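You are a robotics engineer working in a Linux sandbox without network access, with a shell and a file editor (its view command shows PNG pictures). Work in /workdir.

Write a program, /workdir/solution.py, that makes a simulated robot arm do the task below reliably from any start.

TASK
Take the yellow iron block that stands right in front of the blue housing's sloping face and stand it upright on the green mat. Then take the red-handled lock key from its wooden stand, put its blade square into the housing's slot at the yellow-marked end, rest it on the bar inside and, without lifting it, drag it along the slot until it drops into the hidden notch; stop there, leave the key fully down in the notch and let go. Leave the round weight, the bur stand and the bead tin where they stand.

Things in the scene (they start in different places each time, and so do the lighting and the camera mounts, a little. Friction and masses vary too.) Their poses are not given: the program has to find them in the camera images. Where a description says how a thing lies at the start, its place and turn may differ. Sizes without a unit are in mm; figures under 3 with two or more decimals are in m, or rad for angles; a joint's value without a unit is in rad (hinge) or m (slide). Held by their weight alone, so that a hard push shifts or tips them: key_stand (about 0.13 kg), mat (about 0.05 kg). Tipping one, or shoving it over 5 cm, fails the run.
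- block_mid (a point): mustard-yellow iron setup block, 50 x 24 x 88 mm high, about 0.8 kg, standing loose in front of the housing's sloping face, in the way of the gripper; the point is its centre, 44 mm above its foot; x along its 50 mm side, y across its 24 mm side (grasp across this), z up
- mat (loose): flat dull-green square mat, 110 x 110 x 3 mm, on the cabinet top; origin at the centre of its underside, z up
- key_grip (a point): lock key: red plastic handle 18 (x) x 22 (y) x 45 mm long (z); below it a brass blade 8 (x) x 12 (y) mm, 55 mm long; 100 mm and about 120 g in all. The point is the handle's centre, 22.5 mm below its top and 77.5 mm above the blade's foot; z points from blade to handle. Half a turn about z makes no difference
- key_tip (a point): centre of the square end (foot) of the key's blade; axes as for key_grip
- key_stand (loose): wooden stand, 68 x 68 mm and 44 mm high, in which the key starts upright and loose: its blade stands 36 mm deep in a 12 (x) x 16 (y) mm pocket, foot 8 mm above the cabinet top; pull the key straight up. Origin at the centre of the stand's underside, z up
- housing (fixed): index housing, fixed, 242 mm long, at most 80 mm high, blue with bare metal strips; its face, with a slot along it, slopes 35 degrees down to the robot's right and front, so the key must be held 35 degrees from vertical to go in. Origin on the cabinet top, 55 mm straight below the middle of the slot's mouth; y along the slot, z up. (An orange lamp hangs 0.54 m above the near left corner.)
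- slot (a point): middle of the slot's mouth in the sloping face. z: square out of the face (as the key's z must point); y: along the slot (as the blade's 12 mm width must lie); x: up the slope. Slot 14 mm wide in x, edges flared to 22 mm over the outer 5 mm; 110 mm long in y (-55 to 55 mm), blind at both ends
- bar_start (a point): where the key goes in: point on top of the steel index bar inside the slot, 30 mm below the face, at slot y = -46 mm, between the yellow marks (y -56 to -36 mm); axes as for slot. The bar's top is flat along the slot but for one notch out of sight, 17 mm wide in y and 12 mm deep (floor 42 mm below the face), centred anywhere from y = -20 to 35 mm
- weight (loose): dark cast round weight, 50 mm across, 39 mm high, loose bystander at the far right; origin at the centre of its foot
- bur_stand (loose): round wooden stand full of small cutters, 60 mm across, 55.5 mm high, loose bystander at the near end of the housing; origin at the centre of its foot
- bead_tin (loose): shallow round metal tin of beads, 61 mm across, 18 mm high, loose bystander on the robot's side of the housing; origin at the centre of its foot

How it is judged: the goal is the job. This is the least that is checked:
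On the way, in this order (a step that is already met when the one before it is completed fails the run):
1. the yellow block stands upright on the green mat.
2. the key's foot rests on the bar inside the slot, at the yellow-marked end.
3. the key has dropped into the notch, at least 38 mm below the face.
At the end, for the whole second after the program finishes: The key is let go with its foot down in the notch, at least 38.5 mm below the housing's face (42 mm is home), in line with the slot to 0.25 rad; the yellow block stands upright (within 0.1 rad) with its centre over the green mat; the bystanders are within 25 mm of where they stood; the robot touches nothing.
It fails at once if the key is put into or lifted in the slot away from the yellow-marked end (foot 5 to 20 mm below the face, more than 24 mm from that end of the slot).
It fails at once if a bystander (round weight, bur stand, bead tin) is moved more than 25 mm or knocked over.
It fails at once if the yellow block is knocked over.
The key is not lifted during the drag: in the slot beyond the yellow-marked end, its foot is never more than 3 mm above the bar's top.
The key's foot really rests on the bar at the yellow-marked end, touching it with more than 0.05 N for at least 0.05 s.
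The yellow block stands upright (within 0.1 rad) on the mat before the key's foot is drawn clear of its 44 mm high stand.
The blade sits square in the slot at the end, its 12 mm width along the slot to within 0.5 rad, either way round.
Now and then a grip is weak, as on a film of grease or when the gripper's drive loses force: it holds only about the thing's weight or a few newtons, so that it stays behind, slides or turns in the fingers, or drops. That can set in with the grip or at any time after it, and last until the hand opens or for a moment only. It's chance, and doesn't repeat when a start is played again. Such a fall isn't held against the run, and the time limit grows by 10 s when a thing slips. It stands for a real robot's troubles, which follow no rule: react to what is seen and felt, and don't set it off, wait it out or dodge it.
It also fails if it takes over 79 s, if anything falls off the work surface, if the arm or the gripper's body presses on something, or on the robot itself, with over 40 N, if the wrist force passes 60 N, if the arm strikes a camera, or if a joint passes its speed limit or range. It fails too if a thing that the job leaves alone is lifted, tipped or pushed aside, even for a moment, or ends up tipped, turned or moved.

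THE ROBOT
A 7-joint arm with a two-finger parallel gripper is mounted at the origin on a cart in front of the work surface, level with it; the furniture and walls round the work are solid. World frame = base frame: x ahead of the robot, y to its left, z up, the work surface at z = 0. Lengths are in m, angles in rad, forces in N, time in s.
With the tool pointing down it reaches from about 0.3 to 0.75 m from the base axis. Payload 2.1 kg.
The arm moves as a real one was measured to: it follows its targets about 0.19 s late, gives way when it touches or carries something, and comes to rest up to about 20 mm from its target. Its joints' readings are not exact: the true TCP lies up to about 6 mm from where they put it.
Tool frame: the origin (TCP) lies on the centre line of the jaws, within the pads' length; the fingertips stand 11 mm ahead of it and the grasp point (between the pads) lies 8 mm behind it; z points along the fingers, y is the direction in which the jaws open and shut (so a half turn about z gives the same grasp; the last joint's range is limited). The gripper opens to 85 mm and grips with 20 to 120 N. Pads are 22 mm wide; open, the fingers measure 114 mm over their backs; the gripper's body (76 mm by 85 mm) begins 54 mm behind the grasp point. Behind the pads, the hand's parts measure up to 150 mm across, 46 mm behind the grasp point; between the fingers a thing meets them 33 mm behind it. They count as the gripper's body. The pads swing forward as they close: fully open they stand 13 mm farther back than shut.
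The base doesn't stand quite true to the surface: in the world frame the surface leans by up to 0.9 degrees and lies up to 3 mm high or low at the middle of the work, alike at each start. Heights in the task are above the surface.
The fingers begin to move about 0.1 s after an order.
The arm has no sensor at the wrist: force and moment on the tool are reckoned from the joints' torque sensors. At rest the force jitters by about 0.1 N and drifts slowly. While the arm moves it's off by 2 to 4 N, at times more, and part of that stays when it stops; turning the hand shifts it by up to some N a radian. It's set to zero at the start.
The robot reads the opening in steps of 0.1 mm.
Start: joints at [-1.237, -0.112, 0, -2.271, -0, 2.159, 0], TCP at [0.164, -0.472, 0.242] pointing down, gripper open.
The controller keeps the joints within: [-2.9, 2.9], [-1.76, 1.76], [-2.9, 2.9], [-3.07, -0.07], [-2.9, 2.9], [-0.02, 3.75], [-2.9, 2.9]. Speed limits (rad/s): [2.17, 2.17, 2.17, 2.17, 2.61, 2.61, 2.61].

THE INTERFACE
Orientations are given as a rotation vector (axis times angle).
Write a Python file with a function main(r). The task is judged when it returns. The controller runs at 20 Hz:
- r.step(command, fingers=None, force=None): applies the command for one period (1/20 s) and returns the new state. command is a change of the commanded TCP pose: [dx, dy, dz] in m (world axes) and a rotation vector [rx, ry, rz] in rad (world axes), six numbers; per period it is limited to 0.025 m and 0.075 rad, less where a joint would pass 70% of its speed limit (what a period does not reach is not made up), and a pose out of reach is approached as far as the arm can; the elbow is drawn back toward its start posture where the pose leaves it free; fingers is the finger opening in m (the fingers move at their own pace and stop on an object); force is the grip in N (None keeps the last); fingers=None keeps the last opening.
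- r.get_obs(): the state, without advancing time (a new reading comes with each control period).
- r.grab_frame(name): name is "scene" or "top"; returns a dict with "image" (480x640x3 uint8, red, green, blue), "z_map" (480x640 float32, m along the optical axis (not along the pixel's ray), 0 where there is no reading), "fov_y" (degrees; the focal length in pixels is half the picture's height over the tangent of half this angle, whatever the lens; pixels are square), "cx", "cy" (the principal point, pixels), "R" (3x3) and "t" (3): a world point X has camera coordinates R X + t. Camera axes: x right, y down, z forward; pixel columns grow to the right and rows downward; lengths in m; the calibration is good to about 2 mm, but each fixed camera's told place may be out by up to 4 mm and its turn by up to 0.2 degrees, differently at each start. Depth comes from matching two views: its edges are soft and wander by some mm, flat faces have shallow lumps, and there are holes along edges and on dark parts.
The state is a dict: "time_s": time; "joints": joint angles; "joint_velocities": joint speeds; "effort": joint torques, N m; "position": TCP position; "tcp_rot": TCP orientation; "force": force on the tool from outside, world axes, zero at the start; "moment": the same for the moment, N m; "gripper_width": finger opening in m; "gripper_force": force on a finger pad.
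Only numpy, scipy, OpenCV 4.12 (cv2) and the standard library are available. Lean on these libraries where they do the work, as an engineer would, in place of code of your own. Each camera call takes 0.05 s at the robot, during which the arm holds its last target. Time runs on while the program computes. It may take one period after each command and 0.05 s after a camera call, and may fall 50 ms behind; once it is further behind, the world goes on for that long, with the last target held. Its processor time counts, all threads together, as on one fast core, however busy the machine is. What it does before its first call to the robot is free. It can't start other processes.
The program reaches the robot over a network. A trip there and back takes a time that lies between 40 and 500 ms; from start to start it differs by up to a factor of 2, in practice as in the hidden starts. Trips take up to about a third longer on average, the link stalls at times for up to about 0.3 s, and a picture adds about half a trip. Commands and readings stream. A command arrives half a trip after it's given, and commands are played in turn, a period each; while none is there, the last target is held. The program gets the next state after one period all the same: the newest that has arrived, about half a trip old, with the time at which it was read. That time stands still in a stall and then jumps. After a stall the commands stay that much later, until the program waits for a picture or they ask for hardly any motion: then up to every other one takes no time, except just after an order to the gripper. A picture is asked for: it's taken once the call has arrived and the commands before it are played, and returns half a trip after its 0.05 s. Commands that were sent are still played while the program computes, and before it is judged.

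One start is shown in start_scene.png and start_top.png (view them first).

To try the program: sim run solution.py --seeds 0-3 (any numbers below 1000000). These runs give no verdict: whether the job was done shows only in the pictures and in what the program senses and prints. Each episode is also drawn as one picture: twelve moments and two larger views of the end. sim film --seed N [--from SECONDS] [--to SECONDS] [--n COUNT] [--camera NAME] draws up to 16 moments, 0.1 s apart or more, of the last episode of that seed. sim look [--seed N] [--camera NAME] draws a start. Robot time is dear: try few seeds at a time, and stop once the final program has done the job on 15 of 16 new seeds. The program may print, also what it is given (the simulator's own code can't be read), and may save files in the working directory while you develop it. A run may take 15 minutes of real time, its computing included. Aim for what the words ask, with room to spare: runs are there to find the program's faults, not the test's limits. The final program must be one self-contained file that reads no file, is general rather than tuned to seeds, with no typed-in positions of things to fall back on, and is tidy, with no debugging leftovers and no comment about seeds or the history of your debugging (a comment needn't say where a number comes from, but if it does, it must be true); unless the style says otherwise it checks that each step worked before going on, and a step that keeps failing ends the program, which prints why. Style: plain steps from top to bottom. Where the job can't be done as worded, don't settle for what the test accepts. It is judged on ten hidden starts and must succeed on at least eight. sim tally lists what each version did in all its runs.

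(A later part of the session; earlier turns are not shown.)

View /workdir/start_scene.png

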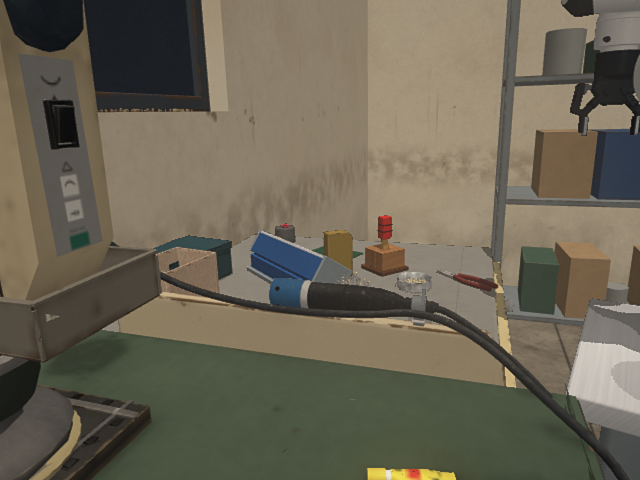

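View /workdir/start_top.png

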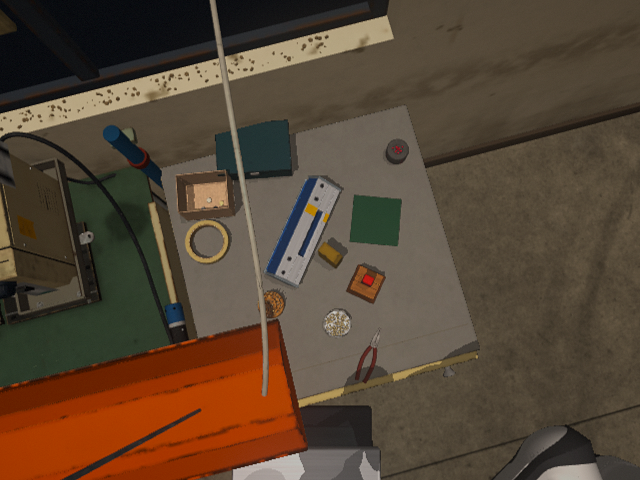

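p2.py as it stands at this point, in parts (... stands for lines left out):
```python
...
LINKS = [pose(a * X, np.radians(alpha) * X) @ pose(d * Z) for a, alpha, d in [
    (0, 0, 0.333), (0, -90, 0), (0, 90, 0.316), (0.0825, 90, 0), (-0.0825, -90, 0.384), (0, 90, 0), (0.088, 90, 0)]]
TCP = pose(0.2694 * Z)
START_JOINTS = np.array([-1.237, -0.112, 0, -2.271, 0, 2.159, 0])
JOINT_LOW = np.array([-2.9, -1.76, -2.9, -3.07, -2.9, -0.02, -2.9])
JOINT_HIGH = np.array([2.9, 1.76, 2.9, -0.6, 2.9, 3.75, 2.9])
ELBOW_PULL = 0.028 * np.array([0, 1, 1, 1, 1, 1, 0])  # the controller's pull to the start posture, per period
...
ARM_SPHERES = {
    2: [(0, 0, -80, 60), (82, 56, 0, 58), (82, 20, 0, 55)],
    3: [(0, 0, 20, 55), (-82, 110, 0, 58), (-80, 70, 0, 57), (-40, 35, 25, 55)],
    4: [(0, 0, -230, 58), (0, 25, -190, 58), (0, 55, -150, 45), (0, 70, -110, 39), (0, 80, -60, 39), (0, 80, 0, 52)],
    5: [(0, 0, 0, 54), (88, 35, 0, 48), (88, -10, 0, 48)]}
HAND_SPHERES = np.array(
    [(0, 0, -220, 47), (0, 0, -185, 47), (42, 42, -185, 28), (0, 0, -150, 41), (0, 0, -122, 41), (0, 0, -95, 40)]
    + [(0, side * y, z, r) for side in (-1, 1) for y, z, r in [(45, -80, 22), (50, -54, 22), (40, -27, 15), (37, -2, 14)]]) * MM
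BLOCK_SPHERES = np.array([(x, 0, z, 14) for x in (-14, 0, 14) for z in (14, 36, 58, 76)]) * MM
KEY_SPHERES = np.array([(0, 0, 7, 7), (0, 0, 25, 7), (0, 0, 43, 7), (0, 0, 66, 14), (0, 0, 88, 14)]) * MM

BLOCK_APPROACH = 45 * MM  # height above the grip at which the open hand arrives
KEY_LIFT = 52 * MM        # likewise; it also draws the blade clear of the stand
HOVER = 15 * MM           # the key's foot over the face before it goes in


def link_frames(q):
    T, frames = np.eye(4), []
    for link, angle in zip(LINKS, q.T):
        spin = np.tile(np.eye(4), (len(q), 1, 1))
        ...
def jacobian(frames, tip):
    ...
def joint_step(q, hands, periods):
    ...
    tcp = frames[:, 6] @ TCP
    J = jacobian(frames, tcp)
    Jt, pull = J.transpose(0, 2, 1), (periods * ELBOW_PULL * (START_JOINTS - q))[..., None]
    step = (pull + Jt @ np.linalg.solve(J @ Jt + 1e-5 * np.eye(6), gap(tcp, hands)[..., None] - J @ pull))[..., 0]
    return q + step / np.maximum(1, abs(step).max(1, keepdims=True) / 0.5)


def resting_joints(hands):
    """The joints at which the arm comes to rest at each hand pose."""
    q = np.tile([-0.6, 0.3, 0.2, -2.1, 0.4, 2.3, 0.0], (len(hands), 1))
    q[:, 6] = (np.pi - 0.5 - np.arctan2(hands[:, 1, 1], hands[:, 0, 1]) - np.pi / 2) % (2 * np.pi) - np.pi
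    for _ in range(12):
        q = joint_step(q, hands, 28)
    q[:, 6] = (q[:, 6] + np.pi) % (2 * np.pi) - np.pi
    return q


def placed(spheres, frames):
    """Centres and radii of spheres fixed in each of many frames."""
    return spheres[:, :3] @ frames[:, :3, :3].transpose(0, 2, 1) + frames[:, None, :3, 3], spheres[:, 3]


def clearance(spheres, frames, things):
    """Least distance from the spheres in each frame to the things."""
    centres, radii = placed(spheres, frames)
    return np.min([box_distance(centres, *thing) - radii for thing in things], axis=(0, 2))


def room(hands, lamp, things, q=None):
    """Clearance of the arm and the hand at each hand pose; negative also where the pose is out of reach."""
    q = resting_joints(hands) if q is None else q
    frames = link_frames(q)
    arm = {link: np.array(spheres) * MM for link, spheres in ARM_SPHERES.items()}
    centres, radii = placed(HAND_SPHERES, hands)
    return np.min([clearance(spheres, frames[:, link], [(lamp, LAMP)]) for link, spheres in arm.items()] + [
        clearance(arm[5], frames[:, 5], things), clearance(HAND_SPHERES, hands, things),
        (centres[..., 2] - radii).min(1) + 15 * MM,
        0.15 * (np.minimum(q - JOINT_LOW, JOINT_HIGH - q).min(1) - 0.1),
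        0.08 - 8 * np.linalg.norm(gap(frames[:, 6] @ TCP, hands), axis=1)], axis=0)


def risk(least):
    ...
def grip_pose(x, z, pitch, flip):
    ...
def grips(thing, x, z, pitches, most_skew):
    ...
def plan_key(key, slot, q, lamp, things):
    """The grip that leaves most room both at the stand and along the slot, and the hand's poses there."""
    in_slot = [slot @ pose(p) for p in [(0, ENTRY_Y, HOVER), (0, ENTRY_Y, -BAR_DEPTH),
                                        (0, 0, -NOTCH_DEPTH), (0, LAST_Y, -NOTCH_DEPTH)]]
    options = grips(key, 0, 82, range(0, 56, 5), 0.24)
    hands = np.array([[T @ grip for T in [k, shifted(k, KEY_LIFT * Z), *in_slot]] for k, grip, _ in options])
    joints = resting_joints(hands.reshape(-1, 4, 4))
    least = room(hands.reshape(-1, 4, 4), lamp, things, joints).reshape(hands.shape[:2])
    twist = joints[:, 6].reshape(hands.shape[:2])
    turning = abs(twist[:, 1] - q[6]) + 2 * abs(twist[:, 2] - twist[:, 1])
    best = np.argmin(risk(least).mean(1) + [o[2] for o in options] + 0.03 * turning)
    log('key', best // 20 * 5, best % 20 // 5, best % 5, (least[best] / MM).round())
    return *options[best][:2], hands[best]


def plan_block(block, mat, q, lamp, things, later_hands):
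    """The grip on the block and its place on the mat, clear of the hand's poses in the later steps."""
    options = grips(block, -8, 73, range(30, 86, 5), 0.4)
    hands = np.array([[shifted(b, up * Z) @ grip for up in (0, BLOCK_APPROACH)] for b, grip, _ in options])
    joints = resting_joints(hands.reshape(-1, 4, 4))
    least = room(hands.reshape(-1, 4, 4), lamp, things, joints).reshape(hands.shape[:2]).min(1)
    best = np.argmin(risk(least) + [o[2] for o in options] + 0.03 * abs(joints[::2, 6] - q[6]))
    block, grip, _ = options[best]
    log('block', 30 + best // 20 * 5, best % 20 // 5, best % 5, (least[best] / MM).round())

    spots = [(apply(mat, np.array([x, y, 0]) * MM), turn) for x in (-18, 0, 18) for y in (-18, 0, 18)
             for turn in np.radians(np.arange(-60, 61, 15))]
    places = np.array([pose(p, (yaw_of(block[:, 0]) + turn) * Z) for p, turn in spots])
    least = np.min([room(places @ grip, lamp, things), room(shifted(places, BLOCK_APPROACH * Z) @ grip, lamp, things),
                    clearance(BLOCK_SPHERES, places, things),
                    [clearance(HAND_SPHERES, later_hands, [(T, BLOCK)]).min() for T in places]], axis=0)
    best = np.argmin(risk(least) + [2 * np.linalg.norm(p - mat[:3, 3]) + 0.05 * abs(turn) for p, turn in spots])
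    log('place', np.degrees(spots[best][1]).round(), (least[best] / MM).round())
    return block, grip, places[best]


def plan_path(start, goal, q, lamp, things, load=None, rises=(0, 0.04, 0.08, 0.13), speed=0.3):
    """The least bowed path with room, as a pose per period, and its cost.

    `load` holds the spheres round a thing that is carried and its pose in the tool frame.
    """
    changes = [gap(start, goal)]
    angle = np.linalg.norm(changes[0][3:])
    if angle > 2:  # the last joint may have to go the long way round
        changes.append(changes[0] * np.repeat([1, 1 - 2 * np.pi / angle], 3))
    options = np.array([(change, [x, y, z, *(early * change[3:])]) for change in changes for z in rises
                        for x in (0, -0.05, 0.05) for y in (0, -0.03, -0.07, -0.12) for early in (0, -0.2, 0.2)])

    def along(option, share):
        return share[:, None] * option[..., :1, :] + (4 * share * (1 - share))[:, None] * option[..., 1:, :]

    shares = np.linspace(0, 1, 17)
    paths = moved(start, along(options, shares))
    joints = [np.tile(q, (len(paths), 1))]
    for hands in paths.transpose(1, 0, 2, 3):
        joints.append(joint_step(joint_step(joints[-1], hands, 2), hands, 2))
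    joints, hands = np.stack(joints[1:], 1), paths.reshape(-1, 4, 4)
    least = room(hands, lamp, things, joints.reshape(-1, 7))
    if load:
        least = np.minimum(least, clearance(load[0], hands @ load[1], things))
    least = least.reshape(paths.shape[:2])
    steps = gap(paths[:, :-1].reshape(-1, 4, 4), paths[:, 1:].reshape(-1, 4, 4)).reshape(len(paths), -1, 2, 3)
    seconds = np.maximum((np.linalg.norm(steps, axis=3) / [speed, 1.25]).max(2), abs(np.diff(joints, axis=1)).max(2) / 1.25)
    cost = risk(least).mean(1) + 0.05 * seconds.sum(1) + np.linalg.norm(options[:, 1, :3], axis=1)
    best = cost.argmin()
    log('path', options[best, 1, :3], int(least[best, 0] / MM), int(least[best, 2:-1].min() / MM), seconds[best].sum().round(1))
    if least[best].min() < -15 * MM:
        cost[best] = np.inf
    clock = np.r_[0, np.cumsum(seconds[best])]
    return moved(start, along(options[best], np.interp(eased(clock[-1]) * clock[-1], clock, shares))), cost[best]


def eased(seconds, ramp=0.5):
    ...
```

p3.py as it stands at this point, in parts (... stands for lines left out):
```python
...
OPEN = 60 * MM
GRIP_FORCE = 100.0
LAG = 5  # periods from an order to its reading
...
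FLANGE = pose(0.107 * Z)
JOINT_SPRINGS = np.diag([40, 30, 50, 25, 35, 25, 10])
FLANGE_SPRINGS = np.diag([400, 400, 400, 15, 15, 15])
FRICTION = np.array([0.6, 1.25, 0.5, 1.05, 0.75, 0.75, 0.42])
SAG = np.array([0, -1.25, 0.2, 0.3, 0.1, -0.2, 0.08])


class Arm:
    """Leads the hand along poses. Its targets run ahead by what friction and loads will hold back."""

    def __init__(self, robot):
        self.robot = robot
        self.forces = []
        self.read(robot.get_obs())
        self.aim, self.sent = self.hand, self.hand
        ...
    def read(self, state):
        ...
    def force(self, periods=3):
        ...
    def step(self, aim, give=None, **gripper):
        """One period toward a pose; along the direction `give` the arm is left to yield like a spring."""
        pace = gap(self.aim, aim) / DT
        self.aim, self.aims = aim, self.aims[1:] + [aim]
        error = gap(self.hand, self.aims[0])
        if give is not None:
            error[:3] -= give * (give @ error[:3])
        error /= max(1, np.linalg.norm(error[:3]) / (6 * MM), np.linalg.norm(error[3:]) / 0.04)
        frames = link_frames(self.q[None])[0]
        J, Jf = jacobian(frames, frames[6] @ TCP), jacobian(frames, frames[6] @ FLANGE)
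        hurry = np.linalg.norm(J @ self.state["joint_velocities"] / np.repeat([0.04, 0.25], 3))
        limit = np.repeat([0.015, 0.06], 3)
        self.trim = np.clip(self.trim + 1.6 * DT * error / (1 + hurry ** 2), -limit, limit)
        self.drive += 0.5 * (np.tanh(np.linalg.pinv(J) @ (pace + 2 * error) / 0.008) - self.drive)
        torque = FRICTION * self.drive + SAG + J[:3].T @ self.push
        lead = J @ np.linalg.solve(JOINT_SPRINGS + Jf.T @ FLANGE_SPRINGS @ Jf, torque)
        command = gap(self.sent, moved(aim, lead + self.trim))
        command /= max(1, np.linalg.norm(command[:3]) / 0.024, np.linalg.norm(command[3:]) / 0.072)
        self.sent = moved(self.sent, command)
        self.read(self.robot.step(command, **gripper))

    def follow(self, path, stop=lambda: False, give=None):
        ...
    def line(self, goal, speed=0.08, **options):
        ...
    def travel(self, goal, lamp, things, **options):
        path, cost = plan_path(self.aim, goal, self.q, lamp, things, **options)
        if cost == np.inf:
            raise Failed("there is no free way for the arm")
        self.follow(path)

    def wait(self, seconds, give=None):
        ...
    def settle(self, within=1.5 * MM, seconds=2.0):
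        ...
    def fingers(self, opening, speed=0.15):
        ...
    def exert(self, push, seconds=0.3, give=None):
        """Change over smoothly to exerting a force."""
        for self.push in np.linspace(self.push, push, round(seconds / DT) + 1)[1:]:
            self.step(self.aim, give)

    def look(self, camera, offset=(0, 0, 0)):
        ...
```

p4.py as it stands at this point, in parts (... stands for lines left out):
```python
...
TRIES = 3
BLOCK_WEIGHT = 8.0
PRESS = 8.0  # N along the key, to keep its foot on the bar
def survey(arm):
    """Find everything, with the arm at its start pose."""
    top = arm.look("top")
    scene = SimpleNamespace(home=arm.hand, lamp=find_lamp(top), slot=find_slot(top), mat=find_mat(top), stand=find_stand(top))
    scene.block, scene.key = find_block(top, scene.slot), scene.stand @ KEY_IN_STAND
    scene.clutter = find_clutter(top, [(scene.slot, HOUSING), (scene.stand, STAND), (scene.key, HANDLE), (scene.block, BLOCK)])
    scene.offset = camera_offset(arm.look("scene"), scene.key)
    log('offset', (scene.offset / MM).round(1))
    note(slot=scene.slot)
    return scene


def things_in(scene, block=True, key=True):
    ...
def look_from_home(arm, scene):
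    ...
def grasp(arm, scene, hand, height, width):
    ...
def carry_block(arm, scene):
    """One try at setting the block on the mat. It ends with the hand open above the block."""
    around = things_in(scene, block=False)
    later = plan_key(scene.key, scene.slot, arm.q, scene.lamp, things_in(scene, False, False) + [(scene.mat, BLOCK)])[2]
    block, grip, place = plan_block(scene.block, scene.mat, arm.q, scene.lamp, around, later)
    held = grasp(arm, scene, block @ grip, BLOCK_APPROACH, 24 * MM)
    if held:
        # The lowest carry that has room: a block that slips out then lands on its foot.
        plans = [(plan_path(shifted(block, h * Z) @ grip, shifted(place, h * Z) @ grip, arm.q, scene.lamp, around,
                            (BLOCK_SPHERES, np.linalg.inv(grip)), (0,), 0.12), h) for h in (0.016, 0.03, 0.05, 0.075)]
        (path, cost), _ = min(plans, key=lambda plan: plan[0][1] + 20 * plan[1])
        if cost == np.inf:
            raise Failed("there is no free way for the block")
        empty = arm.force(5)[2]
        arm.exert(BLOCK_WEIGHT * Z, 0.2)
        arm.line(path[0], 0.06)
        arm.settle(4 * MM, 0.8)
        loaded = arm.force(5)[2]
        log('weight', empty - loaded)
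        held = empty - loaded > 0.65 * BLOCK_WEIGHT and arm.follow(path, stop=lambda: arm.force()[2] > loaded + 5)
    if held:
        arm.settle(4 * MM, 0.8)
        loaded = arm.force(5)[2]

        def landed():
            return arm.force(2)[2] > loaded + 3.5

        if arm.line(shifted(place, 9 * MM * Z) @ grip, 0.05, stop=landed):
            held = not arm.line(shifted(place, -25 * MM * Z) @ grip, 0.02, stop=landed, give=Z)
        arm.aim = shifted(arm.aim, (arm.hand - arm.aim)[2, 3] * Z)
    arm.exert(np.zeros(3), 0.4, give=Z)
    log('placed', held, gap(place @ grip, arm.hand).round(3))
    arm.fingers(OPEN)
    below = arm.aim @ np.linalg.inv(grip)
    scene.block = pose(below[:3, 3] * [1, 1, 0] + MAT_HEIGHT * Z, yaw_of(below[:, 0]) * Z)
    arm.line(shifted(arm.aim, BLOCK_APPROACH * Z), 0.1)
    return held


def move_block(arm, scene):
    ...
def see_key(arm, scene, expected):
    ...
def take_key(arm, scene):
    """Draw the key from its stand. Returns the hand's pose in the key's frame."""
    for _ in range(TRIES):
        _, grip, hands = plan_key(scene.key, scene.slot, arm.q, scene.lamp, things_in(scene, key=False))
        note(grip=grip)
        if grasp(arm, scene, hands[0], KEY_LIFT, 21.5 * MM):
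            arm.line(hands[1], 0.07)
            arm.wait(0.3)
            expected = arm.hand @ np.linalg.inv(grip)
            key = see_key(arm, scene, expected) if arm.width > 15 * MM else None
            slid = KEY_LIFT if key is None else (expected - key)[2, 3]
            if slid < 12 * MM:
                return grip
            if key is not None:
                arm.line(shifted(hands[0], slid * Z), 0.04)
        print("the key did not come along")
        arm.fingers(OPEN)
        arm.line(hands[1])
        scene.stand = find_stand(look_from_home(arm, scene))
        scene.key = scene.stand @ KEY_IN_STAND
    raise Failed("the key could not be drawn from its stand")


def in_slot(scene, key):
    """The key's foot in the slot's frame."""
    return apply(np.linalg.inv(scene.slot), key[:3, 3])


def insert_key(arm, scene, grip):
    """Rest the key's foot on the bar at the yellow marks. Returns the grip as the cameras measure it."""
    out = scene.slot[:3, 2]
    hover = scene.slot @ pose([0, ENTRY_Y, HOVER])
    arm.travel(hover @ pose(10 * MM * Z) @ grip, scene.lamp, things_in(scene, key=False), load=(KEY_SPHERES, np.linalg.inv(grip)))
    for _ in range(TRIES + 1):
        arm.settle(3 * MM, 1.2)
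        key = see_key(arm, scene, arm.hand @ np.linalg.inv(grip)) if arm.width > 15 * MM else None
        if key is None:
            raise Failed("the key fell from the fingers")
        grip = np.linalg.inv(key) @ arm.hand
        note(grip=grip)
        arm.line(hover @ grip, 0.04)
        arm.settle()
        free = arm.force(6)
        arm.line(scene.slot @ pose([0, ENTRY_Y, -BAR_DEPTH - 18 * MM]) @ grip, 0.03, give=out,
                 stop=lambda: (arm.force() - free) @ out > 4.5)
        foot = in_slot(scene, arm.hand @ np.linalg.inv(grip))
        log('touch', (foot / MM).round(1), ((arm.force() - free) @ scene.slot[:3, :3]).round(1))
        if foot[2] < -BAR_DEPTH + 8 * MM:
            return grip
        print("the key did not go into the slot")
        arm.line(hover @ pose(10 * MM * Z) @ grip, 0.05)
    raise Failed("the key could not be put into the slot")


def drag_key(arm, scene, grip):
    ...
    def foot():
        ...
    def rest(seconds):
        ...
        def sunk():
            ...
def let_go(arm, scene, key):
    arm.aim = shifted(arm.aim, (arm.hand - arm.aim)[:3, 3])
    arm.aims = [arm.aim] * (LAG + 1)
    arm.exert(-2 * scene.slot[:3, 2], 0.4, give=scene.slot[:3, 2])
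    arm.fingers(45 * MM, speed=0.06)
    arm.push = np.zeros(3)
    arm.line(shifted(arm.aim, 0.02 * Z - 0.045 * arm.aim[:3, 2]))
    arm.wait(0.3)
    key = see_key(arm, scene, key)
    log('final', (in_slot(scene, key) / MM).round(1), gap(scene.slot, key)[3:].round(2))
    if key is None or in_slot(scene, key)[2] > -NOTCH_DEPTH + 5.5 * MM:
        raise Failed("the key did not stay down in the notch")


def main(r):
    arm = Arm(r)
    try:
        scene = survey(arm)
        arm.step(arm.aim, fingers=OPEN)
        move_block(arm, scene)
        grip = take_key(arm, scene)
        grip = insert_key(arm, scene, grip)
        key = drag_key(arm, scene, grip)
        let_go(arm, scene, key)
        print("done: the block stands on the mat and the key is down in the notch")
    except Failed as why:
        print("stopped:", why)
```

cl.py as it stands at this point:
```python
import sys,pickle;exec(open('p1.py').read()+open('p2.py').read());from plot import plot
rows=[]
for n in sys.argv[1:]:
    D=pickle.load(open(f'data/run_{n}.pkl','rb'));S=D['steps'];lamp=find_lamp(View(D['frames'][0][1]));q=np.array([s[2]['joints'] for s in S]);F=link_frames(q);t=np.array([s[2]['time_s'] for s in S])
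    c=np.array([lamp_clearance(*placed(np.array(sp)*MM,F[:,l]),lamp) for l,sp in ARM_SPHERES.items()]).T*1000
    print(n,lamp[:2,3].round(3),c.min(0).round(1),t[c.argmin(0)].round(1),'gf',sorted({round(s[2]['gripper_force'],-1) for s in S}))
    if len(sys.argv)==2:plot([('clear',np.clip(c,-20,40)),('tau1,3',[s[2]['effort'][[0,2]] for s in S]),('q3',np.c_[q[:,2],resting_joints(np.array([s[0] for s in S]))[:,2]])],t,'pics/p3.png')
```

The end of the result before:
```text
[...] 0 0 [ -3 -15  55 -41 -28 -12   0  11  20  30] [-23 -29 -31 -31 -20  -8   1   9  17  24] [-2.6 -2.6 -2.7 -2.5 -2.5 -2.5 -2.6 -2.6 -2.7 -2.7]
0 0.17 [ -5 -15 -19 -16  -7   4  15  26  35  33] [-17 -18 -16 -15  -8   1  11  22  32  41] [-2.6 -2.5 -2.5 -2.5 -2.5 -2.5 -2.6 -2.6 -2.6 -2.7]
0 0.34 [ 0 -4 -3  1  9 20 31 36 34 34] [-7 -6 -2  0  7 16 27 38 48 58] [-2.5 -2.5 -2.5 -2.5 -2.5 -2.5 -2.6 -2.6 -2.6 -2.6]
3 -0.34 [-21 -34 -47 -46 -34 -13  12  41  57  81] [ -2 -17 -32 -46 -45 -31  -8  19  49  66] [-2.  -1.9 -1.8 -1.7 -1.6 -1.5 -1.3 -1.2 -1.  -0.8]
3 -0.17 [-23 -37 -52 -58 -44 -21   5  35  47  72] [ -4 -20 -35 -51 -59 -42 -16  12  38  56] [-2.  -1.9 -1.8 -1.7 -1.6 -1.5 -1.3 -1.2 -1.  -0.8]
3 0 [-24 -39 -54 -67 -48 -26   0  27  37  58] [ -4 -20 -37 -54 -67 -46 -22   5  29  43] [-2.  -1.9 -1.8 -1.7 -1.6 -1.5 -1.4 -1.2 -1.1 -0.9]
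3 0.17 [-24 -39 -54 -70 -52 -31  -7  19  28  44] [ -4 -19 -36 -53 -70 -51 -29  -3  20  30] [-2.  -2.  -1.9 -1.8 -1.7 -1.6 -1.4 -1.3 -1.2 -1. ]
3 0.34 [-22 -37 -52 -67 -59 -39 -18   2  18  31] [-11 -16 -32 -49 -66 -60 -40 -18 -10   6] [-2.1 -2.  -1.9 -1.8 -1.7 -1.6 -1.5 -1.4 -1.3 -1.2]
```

```bash
cd /workdir; python - <<'E'
s=open('p2.py').read()
a=s.index("def resting_joints");b=s.index("def placed")
s=s[:a]+'''def joints_at(hands):
    """The joints soon after the arm reaches each hand pose, and some seconds later, as the elbow drifts."""
    q = np.tile([-0.6, 0.3, 0.2, -2.1, 0.4, 2.3, 0.0], (len(hands), 1))
    q[:, 6] = (np.pi / 2 - 0.5 - np.arctan2(hands[:, 1, 1], hands[:, 0, 1])) % (2 * np.pi) - np.pi
    stages = []
    for periods in [0, 0, 0, 0, 20, 20, 15, 0], [20, 20, 20, 20, 0]:
        for n in periods:
            q = joint_step(q, hands, n)
        q[:, 6] = (q[:, 6] + np.pi) % (2 * np.pi) - np.pi
        stages.append(q)
    return stages


'''+s[b:]
s=s.replace('''def room(hands, lamp, things, q=None):
    """Clearance of the arm and the hand at each hand pose; negative also where the pose is out of reach."""
    q = resting_joints(hands) if q is None else q
''','''def room(hands, q, lamp, things):
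    """Clearance of the arm and the hand at each pose; negative also at a joint's limit or out of reach."""
''')
s=s.replace('''def risk(''','''def room_at(hands, lamp, things):
    """Clearance while the arm stays at each hand pose, and the last joint's angle there."""
    flat, shape = hands.reshape(-1, 4, 4), hands.shape[:-2]
    stages = joints_at(flat)
    return np.min([room(flat, q, lamp, things) for q in stages], axis=0).reshape(shape), stages[0][:, 6].reshape(shape)


def risk(''')
s=s.replace('''    joints = resting_joints(hands.reshape(-1, 4, 4))
    least = room(hands.reshape(-1, 4, 4), lamp, things, joints).reshape(hands.shape[:2])
    twist = joints[:, 6].reshape(hands.shape[:2])
''','''    least, twist = room_at(hands, lamp, things)
''')
s=s.replace('''    joints = resting_joints(hands.reshape(-1, 4, 4))
    least = room(hands.reshape(-1, 4, 4), lamp, things, joints).reshape(hands.shape[:2]).min(1)
    best = np.argmin(risk(least) + [o[2] for o in options] + 0.03 * abs(joints[::2, 6] - q[6]))
''','''    least, twist = room_at(hands, lamp, things)
    best = np.argmin(risk(least.min(1)) + [o[2] for o in options] + 0.03 * abs(twist[:, 1] - q[6]))
''')
s=s.replace('''np.min([room(places @ grip, lamp, things), room(shifted(places, BLOCK_APPROACH * Z) @ grip, lamp, things),''','''np.min([*room_at(np.array([places, shifted(places, BLOCK_APPROACH * Z)]) @ grip, lamp, things)[0],''')
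s=s.replace("range(0, 56, 5), 0.24","range(0, 56, 5), 0.3")
s=s.replace('''    for hands in paths.transpose(1, 0, 2, 3):
        joints.append(joint_step(joint_step(joints[-1], hands, 2), hands, 2))
''','''    steps = gap(paths[:, :-1].reshape(-1, 4, 4), paths[:, 1:].reshape(-1, 4, 4)).reshape(len(paths), -1, 2, 3)
    seconds = (np.linalg.norm(steps, axis=3) / [speed, 1.25]).max(2)
    for i in range(1, len(shares)):
        joints.append(joint_step(joint_step(joints[-1], paths[:, i], seconds[:, i - 1, None] / DT), paths[:, i], 0))
''')
s=s.replace("joints, hands = np.stack(joints[1:], 1), paths.reshape(-1, 4, 4)\n    least = room(hands, lamp, things, joints.reshape(-1, 7))","joints, hands = np.stack(joints, 1), paths[:, 1:].reshape(-1, 4, 4)\n    least = room(hands, joints[:, 1:].reshape(-1, 7), lamp, things)")
a=s.index("    least = least.reshape(paths.shape[:2])");b=s.index("    cost = risk(least).mean(1) + 0.05")
s=s[:a]+'''    least = least.reshape(seconds.shape)
    seconds = np.maximum(seconds, abs(np.diff(joints, axis=1)).max(2) / 1.25)
'''+s[b:]
a=s.index("    log('path'");b=s.index("def eased")
s=s[:a]+'''    log('path', options[best, 1, :3], (least[best, [0, 2, 5, 8, 11, 13, 15]] / MM).astype(int), int(least[best].min() / MM), seconds[best].sum().round(1))
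    clock = np.r_[0, np.cumsum(seconds[best])]
    poses = moved(start, along(options[best], np.interp(eased(clock[-1]) * clock[-1], clock, shares)))
    return SimpleNamespace(poses=poses, cost=cost[best], room=least[best])


'''+s[b:]
s=s.replace('"""The least bowed path with room, as a pose per period, and its cost.','"""The least bowed path with room: its poses, one per period, its cost and the clearance along it.')
open('p2.py','w').write(s)
E
cat > p3.py <<'E'
# ---------------------------------------------------------------- moving

OPEN = 60 * MM
FIRM, SOFT = 100.0, 20.0  # grip forces
LAG = 5  # periods from an order to its reading

# The arm acts as springs at its joints and at its flange, with dry friction in the joints (fitted to its motion).
FLANGE = pose(0.107 * Z)
JOINT_SPRINGS = np.diag([40, 30, 50, 25, 35, 25, 10])
FLANGE_SPRINGS = np.diag([400, 400, 400, 15, 15, 15])
FRICTION = np.array([0.6, 1.25, 0.5, 1.05, 0.75, 0.75, 0.42])
SAG = np.array([0, -1.25, 0.2, 0.3, 0.1, -0.2, 0.08])


class Arm:
    """Leads the hand along poses. Its targets run ahead by what friction and loads will hold back."""

    def __init__(self, robot):
        self.robot = robot
        self.forces = []
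        self.read(robot.get_obs())
        self.sent = self.hand  # the controller's target
        self.restart(self.hand)
        self.trim = np.zeros(6)  # slowly learnt remainder of the error
        self.drive = np.zeros(7)  # share of each joint's friction that is being made up for
        self.push = np.zeros(3)  # force that the hand is to exert

    def read(self, state):
        self.state, self.q, self.width = state, np.asarray(state["joints"]), state["gripper_width"]
        self.hand = pose(state["position"], state["tcp_rot"])
        self.forces = self.forces[-9:] + [state["force"]]

    def force(self, periods=3):
        return np.mean(self.forces[-periods:], axis=0)

    def gripping(self):
        return self.width > 15 * MM and self.state["gripper_force"] > 0.4 * FIRM

    def restart(self, aim):
        """Aim at a pose from now on, without moving there as along a path."""
        self.aim, self.aims = aim, [aim] * (LAG + 1)

    def step(self, aim, give=None, **gripper):
        """One period toward a pose; along the direction `give` the arm is left to yield like a spring."""
        pace = gap(self.aim, aim) / DT
        self.aim, self.aims = aim, self.aims[1:] + [aim]
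        error = gap(self.hand, self.aims[0])
        if give is not None:
            error[:3] -= give * (give @ error[:3])
        error /= max(1, np.linalg.norm(error[:3]) / (6 * MM), np.linalg.norm(error[3:]) / 0.04)
        frames = link_frames(self.q[None])[0]
        J, J_flange = jacobian(frames, frames[6] @ TCP), jacobian(frames, frames[6] @ FLANGE)
        hurry = np.linalg.norm(J @ self.state["joint_velocities"] / np.repeat([0.04, 0.25], 3))
        limit = np.repeat([0.015, 0.06], 3)
        self.trim = np.clip(self.trim + 1.4 * DT * error / (1 + hurry ** 2), -limit, limit)
        inverse = np.linalg.pinv(J)
        wanted = np.tanh(inverse @ pace / 0.008) + 0.65 * np.tanh(inverse @ error / 0.004)
        self.drive += 0.7 * (np.clip(wanted, -1, 1) - self.drive)
        torque = FRICTION * self.drive + SAG + J[:3].T @ self.push
        lead = J @ np.linalg.solve(JOINT_SPRINGS + J_flange.T @ FLANGE_SPRINGS @ J_flange, torque)
        command = gap(self.sent, moved(aim, lead + self.trim))
        command /= max(1, np.linalg.norm(command[:3]) / 0.024, np.linalg.norm(command[3:]) / 0.072)
        self.sent = moved(self.sent, command)
        self.read(self.robot.step(command, **gripper))

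    def follow(self, poses, stop=lambda: False, give=None):
        """Go along poses; False if `stop` ended it early."""
        for aim in poses:
            self.step(aim, give)
            if stop():
                return False
        return True

    def line(self, goal, speed=0.08, **options):
        change = gap(self.aim, goal)
        seconds = max(np.linalg.norm(change[:3]) / speed, np.linalg.norm(change[3:]) / 0.5)
        return self.follow(moved(self.aim, eased(seconds, 0.3)[:, None] * change), **options)

    def travel(self, goal, lamp, things, load=None):
        """Go to a pose by a planned path. Near the lamp, stop short of it first and let the elbow swing out."""
        path = plan_path(self.aim, goal, self.q, lamp, things, load)
        if path.room[5:].min() < 14 * MM:
            detour = plan_path(self.aim, shifted(goal, [0, -0.05, 0.015]), self.q, lamp, things, load)
            if detour.room[5:].min() > max(path.room[5:].min() + 4 * MM, 0) and detour.cost < path.cost + 0.1:
                self.follow(detour.poses)
                self.wait(2.0)
                path = plan_path(self.aim, goal, self.q, lamp, things, load)
        if path.room.min() < TOO_TIGHT:
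            raise Failed("there is no free way for the arm")
        self.follow(path.poses)

    def wait(self, seconds, give=None):
        self.follow([self.aim] * round(seconds / DT), give=give)

    def settle(self, within=2 * MM, seconds=1.8):
        """Wait until the hand is at its aim, and return the distance that is left."""
        calm = 0
        for _ in range(round(seconds / DT)):
            self.step(self.aim)
            error = gap(self.hand, self.aim)
            calm = calm + 1 if np.linalg.norm(error * np.repeat([1, 0.08], 3)) < within else 0
            if calm >= 3:
                break
        log('settled', (error[:3] / MM).round(1), error[3:].round(3))
        return np.linalg.norm(error[:3])

    def exert(self, push, seconds=0.3, give=None):
        """Change over smoothly to exerting a force."""
        for value in np.linspace(self.push, push, round(seconds / DT) + 1)[1:]:
            self.push = value
            self.step(self.aim, give)

    def hold(self, periods=1, **gripper):
        """Keep the controller's target as it is."""
        for _ in range(periods):
            self.read(self.robot.step(np.zeros(6), **gripper))

    def fingers(self, opening, speed=0.15, force=FIRM):
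        """Move the fingers until they reach the opening or rest on something, and return their opening."""
        order, calm = self.width, 0
        for _ in range(80):
            before = self.state
            order += np.clip(opening - order, -speed * DT, speed * DT)
            self.hold(fingers=order, force=force)
            if self.state["time_s"] > before["time_s"]:  # a stalled link repeats its last reading
                resting = order == opening and abs(self.width - before["gripper_width"]) < 0.15 * MM
                calm = calm + 1 if resting else 0
            if calm >= 3 and (self.state["gripper_force"] > 5 or abs(self.width - opening) < 2 * MM) or calm >= 12:
                break
        log('fingers', round(self.width / MM, 1), round(self.state['gripper_force']), self.force().round(1))
        return self.width

    def look(self, camera, offset=(0, 0, 0)):
        view = View(self.robot.grab_frame(camera), offset)
        self.read(self.robot.get_obs())
        return view


E
sed -i 's/resting = order == opening and/resting = abs(order - opening) < 0.1 * MM and/' p3.py
sed -i 's/^HOVER = .*/&\nTOO_TIGHT = -12 * MM      # an overlap of the model, which errs on the large side, that rules a path out/' p2.py
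cat > p4.py <<'E'
# ---------------------------------------------------------------- the job

TRIES = 3
BLOCK_WEIGHT = 8.0
PRESS = 8.0  # N along the key, to keep its foot on the bar
IN_NOTCH = -(BAR_DEPTH + NOTCH_DEPTH) / 2 - MM  # a foot seen below this level is down in the notch


def survey(arm):
    """Find everything, with the arm at its start pose."""
    top = arm.look("top")
    scene = SimpleNamespace(home=arm.hand, lamp=find_lamp(top), slot=find_slot(top), mat=find_mat(top))
    scene.block, scene.stand = find_block(top, scene.slot), find_stand(top)
    scene.key = scene.stand @ KEY_IN_STAND
    scene.clutter = find_clutter(top, large_things(scene) + [(scene.key, HANDLE)])
    scene.offset = camera_offset(arm.look("scene"), scene.key)
    log('offset', (scene.offset / MM).round(1))
    note(slot=scene.slot)
    return scene


def large_things(scene, block=True):
    return [(scene.slot, HOUSING), (scene.stand, STAND)] + [(scene.block, BLOCK)] * block


def obstacles(scene, block=True, key=True):
    return scene.clutter + large_things(scene, block) + [(scene.key, HANDLE)] * key


def look_from_home(arm, scene):
    """Take the empty hand out of the top camera's way, and look."""
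    arm.travel(scene.home, scene.lamp, obstacles(scene))
    arm.wait(0.3)
    return arm.look("top")


def reach(arm, scene, hand, height):
    """Bring the open hand down around a thing; False if it does not get there."""
    arm.travel(shifted(hand, height * Z), scene.lamp, obstacles(scene))
    arm.settle(5 * MM, 1.0)
    free = arm.force(5)[2]
    return arm.line(hand, stop=lambda: arm.force()[2] > free + 7) and arm.settle() < 8 * MM


def set_down(arm, hand):
    """Lower the held block until it lands; True if it does so about where the hand's pose says."""
    loaded = arm.force(5)[2]

    def landed():
        return arm.force(2)[2] > loaded + 3.5

    if arm.line(shifted(hand, 9 * MM * Z), 0.05, stop=landed):
        arm.line(shifted(hand, -20 * MM * Z), 0.02, stop=landed, give=Z)
    arm.restart(shifted(arm.aim, (arm.hand - arm.aim)[2, 3] * Z))
    log('landed', gap(hand, arm.hand).round(3))
    return abs((arm.hand - hand)[2, 3]) < 7 * MM


def carry_block(arm, scene, block, grip, place):
    """Grip the block, carry it to its place and set it down; False as soon as something goes amiss."""
    # The lowest carry that has room: a block that slips out then lands on its foot.
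    paths = {h: plan_path(shifted(block, h * Z) @ grip, shifted(place, h * Z) @ grip, arm.q, scene.lamp,
                          obstacles(scene, block=False), (BLOCK_SPHERES, np.linalg.inv(grip)), rises=[0], speed=0.12)
             for h in (0.016, 0.03, 0.05, 0.075)}
    height = min(paths, key=lambda h: paths[h].cost + 20 * h)
    if paths[height].room.min() < TOO_TIGHT:
        raise Failed("there is no free way for the block")
    empty = arm.force(5)[2]
    if abs(arm.fingers(0, speed=0.06) - 24 * MM) > 2.5 * MM or not arm.gripping():
        return False

    arm.exert(BLOCK_WEIGHT * Z, 0.2)
    arm.line(shifted(block, height * Z) @ grip, 0.06)
    arm.settle(4 * MM, 0.8)
    view, loaded = arm.look("scene", scene.offset), arm.force(5)[2]
    risen = view.outline(apply(shifted(block, height * Z), BLOCK)) & ~view.outline(apply(scene.block, BLOCK), 4)
    log('weight', round(empty - loaded, 1), 'risen', view.brass[risen].mean().round(2), height)
    if empty - loaded < 0.5 * BLOCK_WEIGHT or view.brass[risen].mean() < 0.08:
        set_down(arm, block @ grip)
        return False

    if not arm.follow(paths[height].poses, stop=lambda: arm.force()[2] > loaded + 5 or arm.width < 15 * MM):
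        return False
    arm.settle(4 * MM, 0.8)
    return set_down(arm, place @ grip)


def move_block(arm, scene):
    """Stand the block on the mat."""
    for _ in range(TRIES):
        foreseen = obstacles(scene, block=False, key=False) + [(scene.mat, BLOCK)]
        _, later_hands = plan_key(scene.key, scene.slot, arm.q, scene.lamp, foreseen)
        block, grip, place = plan_block(scene.block, scene.mat, arm.q, scene.lamp, obstacles(scene, block=False), later_hands)
        placed_well = reach(arm, scene, block @ grip, BLOCK_APPROACH) and carry_block(arm, scene, block, grip, place)
        arm.exert(np.zeros(3), 0.4, give=Z)
        arm.fingers(OPEN)
        below = arm.aim @ np.linalg.inv(grip)
        scene.block = pose([*below[:2, 3], MAT_HEIGHT], yaw_of(below[:, 0]) * Z)
        arm.line(shifted(arm.aim, BLOCK_APPROACH * Z), 0.1)
        if placed_well:
            view = arm.look("scene", scene.offset)
            if view.brass[view.outline(apply(scene.block, box((-18, 18), (-8, 8), (45, 80))))].mean() > 0.6:
                return
        print("the block may have slipped; looking again")
        top = look_from_home(arm, scene)
        scene.block, scene.mat = find_block(top, scene.slot), find_mat(top)
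        if abs(apply(np.linalg.inv(scene.mat) @ scene.block, BLOCK)[:, :2]).max() < 55 * MM:
            return
    raise Failed("the block could not be stood on the mat")


def see_key(arm, scene, expected):
    """The key's pose as both cameras see it, or None."""
    arm.hold(4)
    return locate_key([arm.look("scene", scene.offset), arm.look("top")], expected, large_things(scene))


def take_key(arm, scene):
    """Draw the key from its stand. Returns the grip: the hand's pose in the key's frame."""
    crosswise = False
    for _ in range(TRIES):
        key = scene.key @ pose(turn=crosswise * np.pi / 2 * Z)
        grip, (down, up, *_) = plan_key(key, scene.slot, arm.q, scene.lamp, obstacles(scene, key=False))
        note(grip=grip)
        width = arm.fingers(0, speed=0.06) if reach(arm, scene, down, KEY_LIFT) else OPEN
        if 15 * MM < width < 19 * MM:  # the handle's narrow way
            crosswise = not crosswise
        elif width < 24 * MM and arm.gripping():
            arm.line(up, 0.07)
            arm.wait(0.1)
            key = see_key(arm, scene, up @ np.linalg.inv(grip)) if arm.width > 15 * MM else None
            if key is not None:
                slid = max(0, (arm.hand @ np.linalg.inv(grip) - key)[2, 3])
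                if slid < 9 * MM and arm.gripping():
                    return grip
                arm.line(shifted(down, (slid + 3 * MM) * Z), 0.04)
                arm.wait(0.3)
        print("the key did not come along; looking again")
        arm.fingers(OPEN)
        arm.line(up)
        scene.stand = find_stand(look_from_home(arm, scene))
        scene.key = scene.stand @ KEY_IN_STAND
    raise Failed("the key could not be drawn from its stand")


def in_slot(scene, key):
    """The key's foot in the slot's frame."""
    return apply(np.linalg.inv(scene.slot), key[:3, 3])


def felt_foot(arm, scene, grip):
    """The foot in the slot's frame, going by the joints."""
    return in_slot(scene, arm.hand @ np.linalg.inv(grip))


def aim_foot(arm, scene, grip, foot):
    """The hand's present aim, shifted so as to put the foot at a place in the slot's frame."""
    return shifted(arm.aim, apply(scene.slot, np.asarray(foot)) - (arm.aim @ np.linalg.inv(grip))[:3, 3])


def insert_key(arm, scene, planned):
    """Rest the key's foot on the bar between the yellow marks. Returns the grip as the cameras measure it."""
    out = scene.slot[:3, 2]
    standoff = scene.slot @ pose([0, ENTRY_Y, HOVER]) @ planned
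    arm.travel(standoff, scene.lamp, obstacles(scene, key=False), (KEY_SPHERES, np.linalg.inv(planned)))
    for _ in range(TRIES):
        arm.settle(3 * MM, 1.2)
        key = see_key(arm, scene, standoff @ np.linalg.inv(planned)) if arm.width > 15 * MM else None
        if key is None:
            raise Failed("the key fell from the fingers")
        grip = np.linalg.inv(key) @ arm.hand
        note(grip=grip)
        turn = gap(arm.hand @ np.linalg.inv(planned), key)[3:] @ scene.slot[:3, 1]
        turned = abs(turn) > 0.14
        entry = scene.slot @ pose([-3.5 * MM * turn, ENTRY_Y, 12 * MM], turned * turn * Y)
        arm.line(entry @ grip, 0.04)
        arm.settle()
        free = arm.force(6)
        if turned:
            print("the key turned in the fingers; levering it square in the slot's mouth")
            arm.line(shifted(entry, -21 * MM * out) @ grip, 0.025)
            arm.wait(0.4)
            arm.hold(4, force=SOFT)
            grip = pose(0.082 * Z, turn * Y) @ pose(-0.082 * Z) @ grip
            arm.line(scene.slot @ pose([-3 * MM * np.sign(turn), ENTRY_Y, -14 * MM]) @ grip, 0.03)
            arm.wait(0.6)
            arm.hold(4, force=FIRM)

        def down():
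            return (arm.force() - free) @ out > 4.5 or felt_foot(arm, scene, grip)[2] < -BAR_DEPTH - 9 * MM

        arm.line(scene.slot @ pose([0, ENTRY_Y, -BAR_DEPTH - 20 * MM]) @ grip, 0.03, stop=down, give=out)
        foot = felt_foot(arm, scene, grip)
        log('touch', (foot / MM).round(1), ((arm.force() - free) @ scene.slot[:3, :3]).round(1))
        arm.restart(aim_foot(arm, scene, grip, foot))
        if foot[2] < -BAR_DEPTH + 8 * MM:
            return grip
        print("the key did not go into the slot; looking again")
        arm.line(standoff, 0.05)
    raise Failed("the key could not be put into the slot")


def see_key_in_slot(arm, scene, y, lean=0.0):
    key = see_key(arm, scene, scene.slot @ pose([0, y, IN_NOTCH], lean * Y))
    if key is None or in_slot(scene, key)[2] > -BAR_DEPTH + 8 * MM:
        raise Failed("the key is not seen in the slot")
    return key


def regrip(arm, scene, grip):
    """Take a fresh grip on the key as it stands in the slot, and lever it square again."""
    out, foot = scene.slot[:3, 2], felt_foot(arm, scene, grip)
    arm.restart(aim_foot(arm, scene, grip, foot))
    arm.exert(np.zeros(3))
    arm.fingers(36 * MM)
    arm.line(aim_foot(arm, scene, grip, [-12 * MM, foot[1], -BAR_DEPTH]), 0.04)
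    key = see_key_in_slot(arm, scene, foot[1], lean=-0.2)
    arm.line(shifted(arm.aim, (key @ grip - arm.aim)[:3, 3]), 0.04)
    arm.settle(seconds=1.0)
    arm.fingers(0, speed=0.08, force=SOFT)
    arm.exert(-PRESS / 2 * out, 0.2, give=out)
    arm.line(aim_foot(arm, scene, grip, [2 * MM, *in_slot(scene, key)[1:]]), 0.03, give=out)
    arm.wait(0.5, give=out)
    arm.hold(4, force=FIRM)


def drag_key(arm, scene, grip):
    """Press the foot on the bar and drag it along; True when it drops, False at the slot's far end."""
    out, along, trim = scene.slot[:3, 2], scene.slot[:3, 1], arm.trim.copy()
    arm.exert(-PRESS * out, 0.3, give=out)
    arm.wait(0.3, give=out)
    start, resting = felt_foot(arm, scene, grip), arm.force(4)
    levels = [start[2]] * 20
    way = 1 if start[1] < LAST_Y else -1
    log('bar', (start / MM).round(1))

    def caught():
        levels.append(felt_foot(arm, scene, grip)[2])
        return levels[-1] < levels[-20] - 2 * MM or way * (resting - arm.force()) @ along > 1.2 * PRESS

    end = LAST_Y + 5 * MM if way > 0 else ENTRY_Y + 12 * MM
    stopped = not arm.line(aim_foot(arm, scene, grip, [start[0], end, start[2]]), 0.02, stop=caught, give=out)
    foot = felt_foot(arm, scene, grip)
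    log('drop', stopped, (foot / MM).round(1))
    arm.trim = trim
    arm.restart(aim_foot(arm, scene, grip, foot - stopped * way * 2 * MM * Y))
    return stopped and (levels[-1] < levels[-20] - MM or foot[1] < LAST_Y)


def seat_key(arm, scene, grip, floor, press):
    """Press the key down toward the notch's floor."""
    out = scene.slot[:3, 2]
    x, y, _ = in_slot(scene, arm.aim @ np.linalg.inv(grip))
    arm.exert(-press * out, 0.1, give=out)
    arm.line(aim_foot(arm, scene, grip, [x, y, floor]), 0.03, give=out)
    arm.wait(0.4, give=out)


def find_notch(arm, scene, grip):
    """Drag the key into the notch and seat it, checking with the cameras. Returns its pose."""
    bar, dropped, press = felt_foot(arm, scene, grip)[2], False, PRESS
    seen_bar = None
    for _ in range(2 * TRIES + 2):
        key = see_key_in_slot(arm, scene, felt_foot(arm, scene, grip)[1])
        felt, seen = felt_foot(arm, scene, grip), in_slot(scene, key)
        seen_bar = seen[2] if seen_bar is None else seen_bar
        log('felt', (felt / MM).round(1), 'seen', (seen / MM).round(1))
        if seen[2] < min(IN_NOTCH, seen_bar - 8 * MM) and felt[2] < bar - 10 * MM:
            return key
        if seen[2] > felt[2] + 6 * MM or not arm.gripping():
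            print("the key slid in the fingers; gripping it afresh")
            regrip(arm, scene, grip)
            dropped = seen[2] < seen_bar - 4 * MM
            bar = felt_foot(arm, scene, grip)[2] + dropped * (seen_bar - seen[2])
        elif dropped and (felt[2] < bar - 1.5 * MM and seen[2] < seen_bar - MM):
            print("the key is not fully down; pressing harder")
            press = min(press + 4, 2 * PRESS)
            seat_key(arm, scene, grip, bar - (NOTCH_DEPTH - BAR_DEPTH), press)
        else:
            bar = felt[2]
            dropped = drag_key(arm, scene, grip)
            if dropped:
                seat_key(arm, scene, grip, bar - (NOTCH_DEPTH - BAR_DEPTH), press)
    raise Failed("the key could not be brought down into the notch")


def let_go(arm, scene, key):
    """Ease off, open the fingers, draw back and see that the key stays down."""
    out = scene.slot[:3, 2]
    arm.restart(shifted(arm.aim, (arm.hand - arm.aim)[:3, 3]))
    arm.exert(-2 * out, 0.4, give=out)
    arm.fingers(45 * MM, speed=0.06)
    arm.push = np.zeros(3)
    arm.line(shifted(arm.aim, 0.02 * Z - 0.045 * arm.aim[:3, 2]))
    key = see_key_in_slot(arm, scene, in_slot(scene, key)[1], lean=-0.15)
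    log('final', (in_slot(scene, key) / MM).round(1), gap(scene.slot, key)[3:].round(2))
    if in_slot(scene, key)[2] > IN_NOTCH:
        raise Failed("the key did not stay down in the notch")


def main(r):
    arm = Arm(r)
    try:
        scene = survey(arm)
        arm.hold(fingers=OPEN)
        move_block(arm, scene)
        grip = take_key(arm, scene)
        grip = insert_key(arm, scene, grip)
        key = find_notch(arm, scene, grip)
        let_go(arm, scene, key)
        print("done: the block stands on the mat and the key is down in the notch")
    except Failed as why:
        print("stopped:", why)
E
python - <<'E'
s=open('/workdir/p2.py').read()
s=s.replace("    return *options[best][:2], hands[best]","    return options[best][1], hands[best]").replace("HOVER = 15 * MM           # the key's foot over the face before it goes in","HOVER = 25 * MM           # the key's foot over the face while the cameras measure it")
open('/workdir/p2.py','w').write(s)
E
sed -i 's/^LAMP_SECTION.*//; s/lamp_clearance(\*placed(np.array(sp)\*MM,F\[:,l\]),lamp)/clearance(np.array(sp)*MM,F[:,l],[(lamp,LAMP)])/; s/resting_joints(np.array(\[s\[0\] for s in S\]))/joints_at(np.array([s[0] for s in S]))[1]/' cl.py
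cat > go.sh <<'E'
cat p1.py p2.py p3.py p4.py dev.py $2 > try.py; sim run try.py --seeds $1 > o.txt; grep -v -e settled -e drawn -e fingers\ [0-9] -e printed: -e offset ${V:--e path} o.txt; python cl.py $(grep LOG o.txt | awk '{print $2}')
E
V="-e zzz" bash go.sh 2,3,8
```

```text
seed 2: ran (51.63 s, 1.96 s of it while the program computed)
  peaks (forces smoothed over 0.04 s; joint_speed as a share of its limit): {'wrist_N': 10.34, 'joint_speed': 0.48}
    0.5 key 50 3 1 [25. 16. 38. 18. 16. 17.]
    0.5 block 75 1 1 [17. 24.]
    0.5 place 15.0 37.0
    0.6 path [0. 0. 0.] [79 79 79 58 53 49 23] 23 2.0
    4.5 path [0.05 0.   0.  ] [13 -1  5 23 41 49 53] -3 1.8
    4.5 path [0.05 0.   0.  ] [11 10 16 23 42 53 60] 8 1.8
    4.6 path [0.05 0.   0.  ] [19 16 16 27 43 54 63] 14 1.8
    4.6 path [0. 0. 0.] [42 37 30 20 25 44 56] 19 1.7
    7.5 weight 8.7 risen 0.44 0.03
    11.3 landed [ 0.     0.001  0.007  0.009 -0.     0.004]
    the block may have slipped; looking again
    13.0 path [0. 0. 0.] [33 63 56 79 79 79 79] 33 1.8
    15.8 key 50 3 1 [25. 16. 47. 30. 16. 17.]
    15.9 path [0. 0. 0.] [79 79 79 72 50 28 25] 22 1.2
    23.2 key fit [-3.1 -4.3 -0.4] [-0.008  0.057] [211, 175, 86, 0] 0.98
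    the key did not come along; looking again
    26.4 path [0. 0. 0.] [21 28 42 61 79 79 79] 21 1.2
    28.8 key 50 3 1 [27. 18. 46. 26. 16. 17.]
    28.8 path [0. 0. 0.] [79 79 79 61 38 28 25] 22 1.2
    35.4 key fit [-3.1 -2.7 -0.1] [0.006 0.038] [212, 174, 103, 0] 0.99
    35.4 path [0.   0.   0.04] [25 33 43 47 47 46 25] 25 1.2
    38.3 key fit [-0.3 -4.   3.1] [-0.006  0.021] [122, 186, 173, 20] 0.98
    41.1 touch [ -1.6 -44.3 -30.9] [0.  0.2 5.3]
    41.8 key fit [ 0.3 -3.5  5.8] [-0.003  0.01 ] [121, 52, 158, 0] 0.98
    41.8 felt [ -0.2 -47.7 -30.8] seen [ -0.5 -48.1 -31.2]
    42.4 bar [ -2.1 -45.5 -30.9]
    45.9 drop True [ -2.7  23.  -33.4]
    47.6 key fit [-2.4 -0.2 -5.7] [0.001 0.003] [147, 20, 161, 0] 0.98
    47.6 felt [ -4.7  19.9 -42.8] seen [ -2.7  19.8 -42.7]
    50.2 key fit [ 0.6  0.5 -5.9] [0.004 0.008] [341, 21, 186, 0] 0.99
    50.2 final [  0.9  20.6 -42.8] [ 0.12 -0.08  0.  ]
    done: the block stands on the mat and the key is down in the notch
    LOG 304d
seed 3: ran (45.63 s, 1.61 s of it while the program computed)
  peaks (forces smoothed over 0.04 s; joint_speed as a share of its limit): {'wrist_N': 9.99, 'joint_speed': 0.59}
    0.5 key 45 3 2 [16. -4. 47.  8.  2. 17.]
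    0.6 block 60 1 4 [8. 8.]
    0.6 place 0.0 39.0
    0.6 path [0. 0. 0.] [79 79 75 55 25 22  9] 9 2.1
    0.7 path [0. 0. 0.] [79 79 76 61 40 32 26] 26 2.0
    5.1 path [ 0.05 -0.07  0.04] [30 39 48 46 34 23 12] 12 0.7
    8.4 path [ 0.05 -0.12  0.  ] [-4  7 39  7 18 54 79] -13 3.1
    8.4 path [ 0.05 -0.12  0.  ] [ 5  7 39 10 21 56 79] -2 3.1
    8.5 path [ 0.05 -0.07  0.  ] [23 15 27 39 65 77 79] 11 2.8
    8.5 path [ 0.05 -0.03  0.  ] [16 33 29 38 53 75 79] 16 2.6
    11.2 weight 8.4 risen 0.64 0.05
    16.7 landed [-0.001  0.001  0.002 -0.003  0.002 -0.003]
    18.6 key 45 3 2 [16. -4. 47. 10.  4. 22.]
    18.6 path [-0.05 -0.03  0.04] [28 43 60 76 44 20 -2] -2 1.2
    18.7 path [0. 0. 0.] [24 25 27 32 37 31 14] 14 1.1
    22.3 path [ 0.   -0.07  0.  ] [18 32 35 39 22  7 -7] -7 0.5
    28.5 key fit [ 4.6 -3.8  3.8] [0.008 0.035] [135, 161, 0, 0] 0.98
    28.5 path [ 0.   -0.07  0.04] [25 21 58 58 40 29 17] 17 1.7
    32.3 key fit [-3.7 -0.5  7. ] [-0.013 -0.002] [159, 204, 178, 36] 0.95
    35.6 touch [ -0.9 -46.2 -29.6] [ 1.7 -0.1  5. ]
    36.3 key fit [0.8 0.5 5.9] [0.002 0.022] [157, 62, 161, 0] 0.97
    36.3 felt [  1.5 -46.1 -31.7] seen [ -0.9 -45.5 -31.1]
    36.9 bar [ -1.  -44.6 -31.8]
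    39.8 drop True [ -2.8   6.6 -34.9]
    41.5 key fit [-2.9  0.5 -6.2] [-0.005  0.007] [193, 12, 162, 0] 0.93
    41.5 felt [ -3.1   3.5 -44. ] seen [ -3.5   3.6 -43.2]
    44.2 key fit [ 1.  -0.5 -6. ] [0.001 0.035] [372, 14, 189, 0] 0.96
    44.2 final [ -0.9   3.2 -43.1] [ 0.11 -0.04  0.  ]
    done: the block stands on the mat and the key is down in the notch
    LOG 4ee7
seed 8: ran (15.41 s, 0.62 s of it while the program computed)
  peaks (forces smoothed over 0.04 s; joint_speed as a share of its limit): {'wrist_N': 8.87, 'joint_speed': 0.29}
    0.6 key 40 0 1 [27.  0. 54. 33.  8.  6.]
    0.6 block 70 1 2 [33. 32.]
    0.6 place -45.0 15.0
    0.7 path [0. 0. 0.] [79 79 79 77 60 47 23] 23 2.0
    5.8 path [0. 0. 0.] [28 51 63 63 52 34 18] 18 1.9
    5.8 path [0. 0. 0.] [27 48 60 71 56 40 25] 25 1.9
    5.9 path [0. 0. 0.] [33 44 56 66 66 52 41] 33 1.9
    5.9 path [0. 0. 0.] [35 42 53 62 69 71 61] 35 1.9
    8.3 weight 8.0 risen 0.65 0.016
    12.0 landed [ 0.001 -0.001  0.003  0.    -0.001 -0.002]
    14.0 key 40 1 1 [27.  0. 36. 27. 15. 14.]
    14.0 path [ 0.   -0.03  0.13] [ 51  70  43  19   9  10 -14] -14 1.4
    14.1 path [-0.05 -0.03  0.13] [53 63 59 35 22 26 -7] -7 1.4
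    stopped: there is no free way for the arm
    LOG 49c4
3 run
304d [ 0.246 -0.026] [ 12.4  48.1  58.4 227.7] [8.5 3.2 3.1 2.6] gf [0.0, 10.0, 20.0, 30.0, 100.0]
4ee7 [ 0.243 -0.028] [ -6.1  28.1  77.5 273.1] [28.  28.6 28.6 28. ] gf [0.0, 10.0, 20.0, 90.0, 100.0]
49c4 [ 0.243 -0.026] [ 27.9 105.3 130.2 290.7] [3.5 3.5 3.3 3.4] gf [0.0, 10.0, 40.0, 100.0]
```

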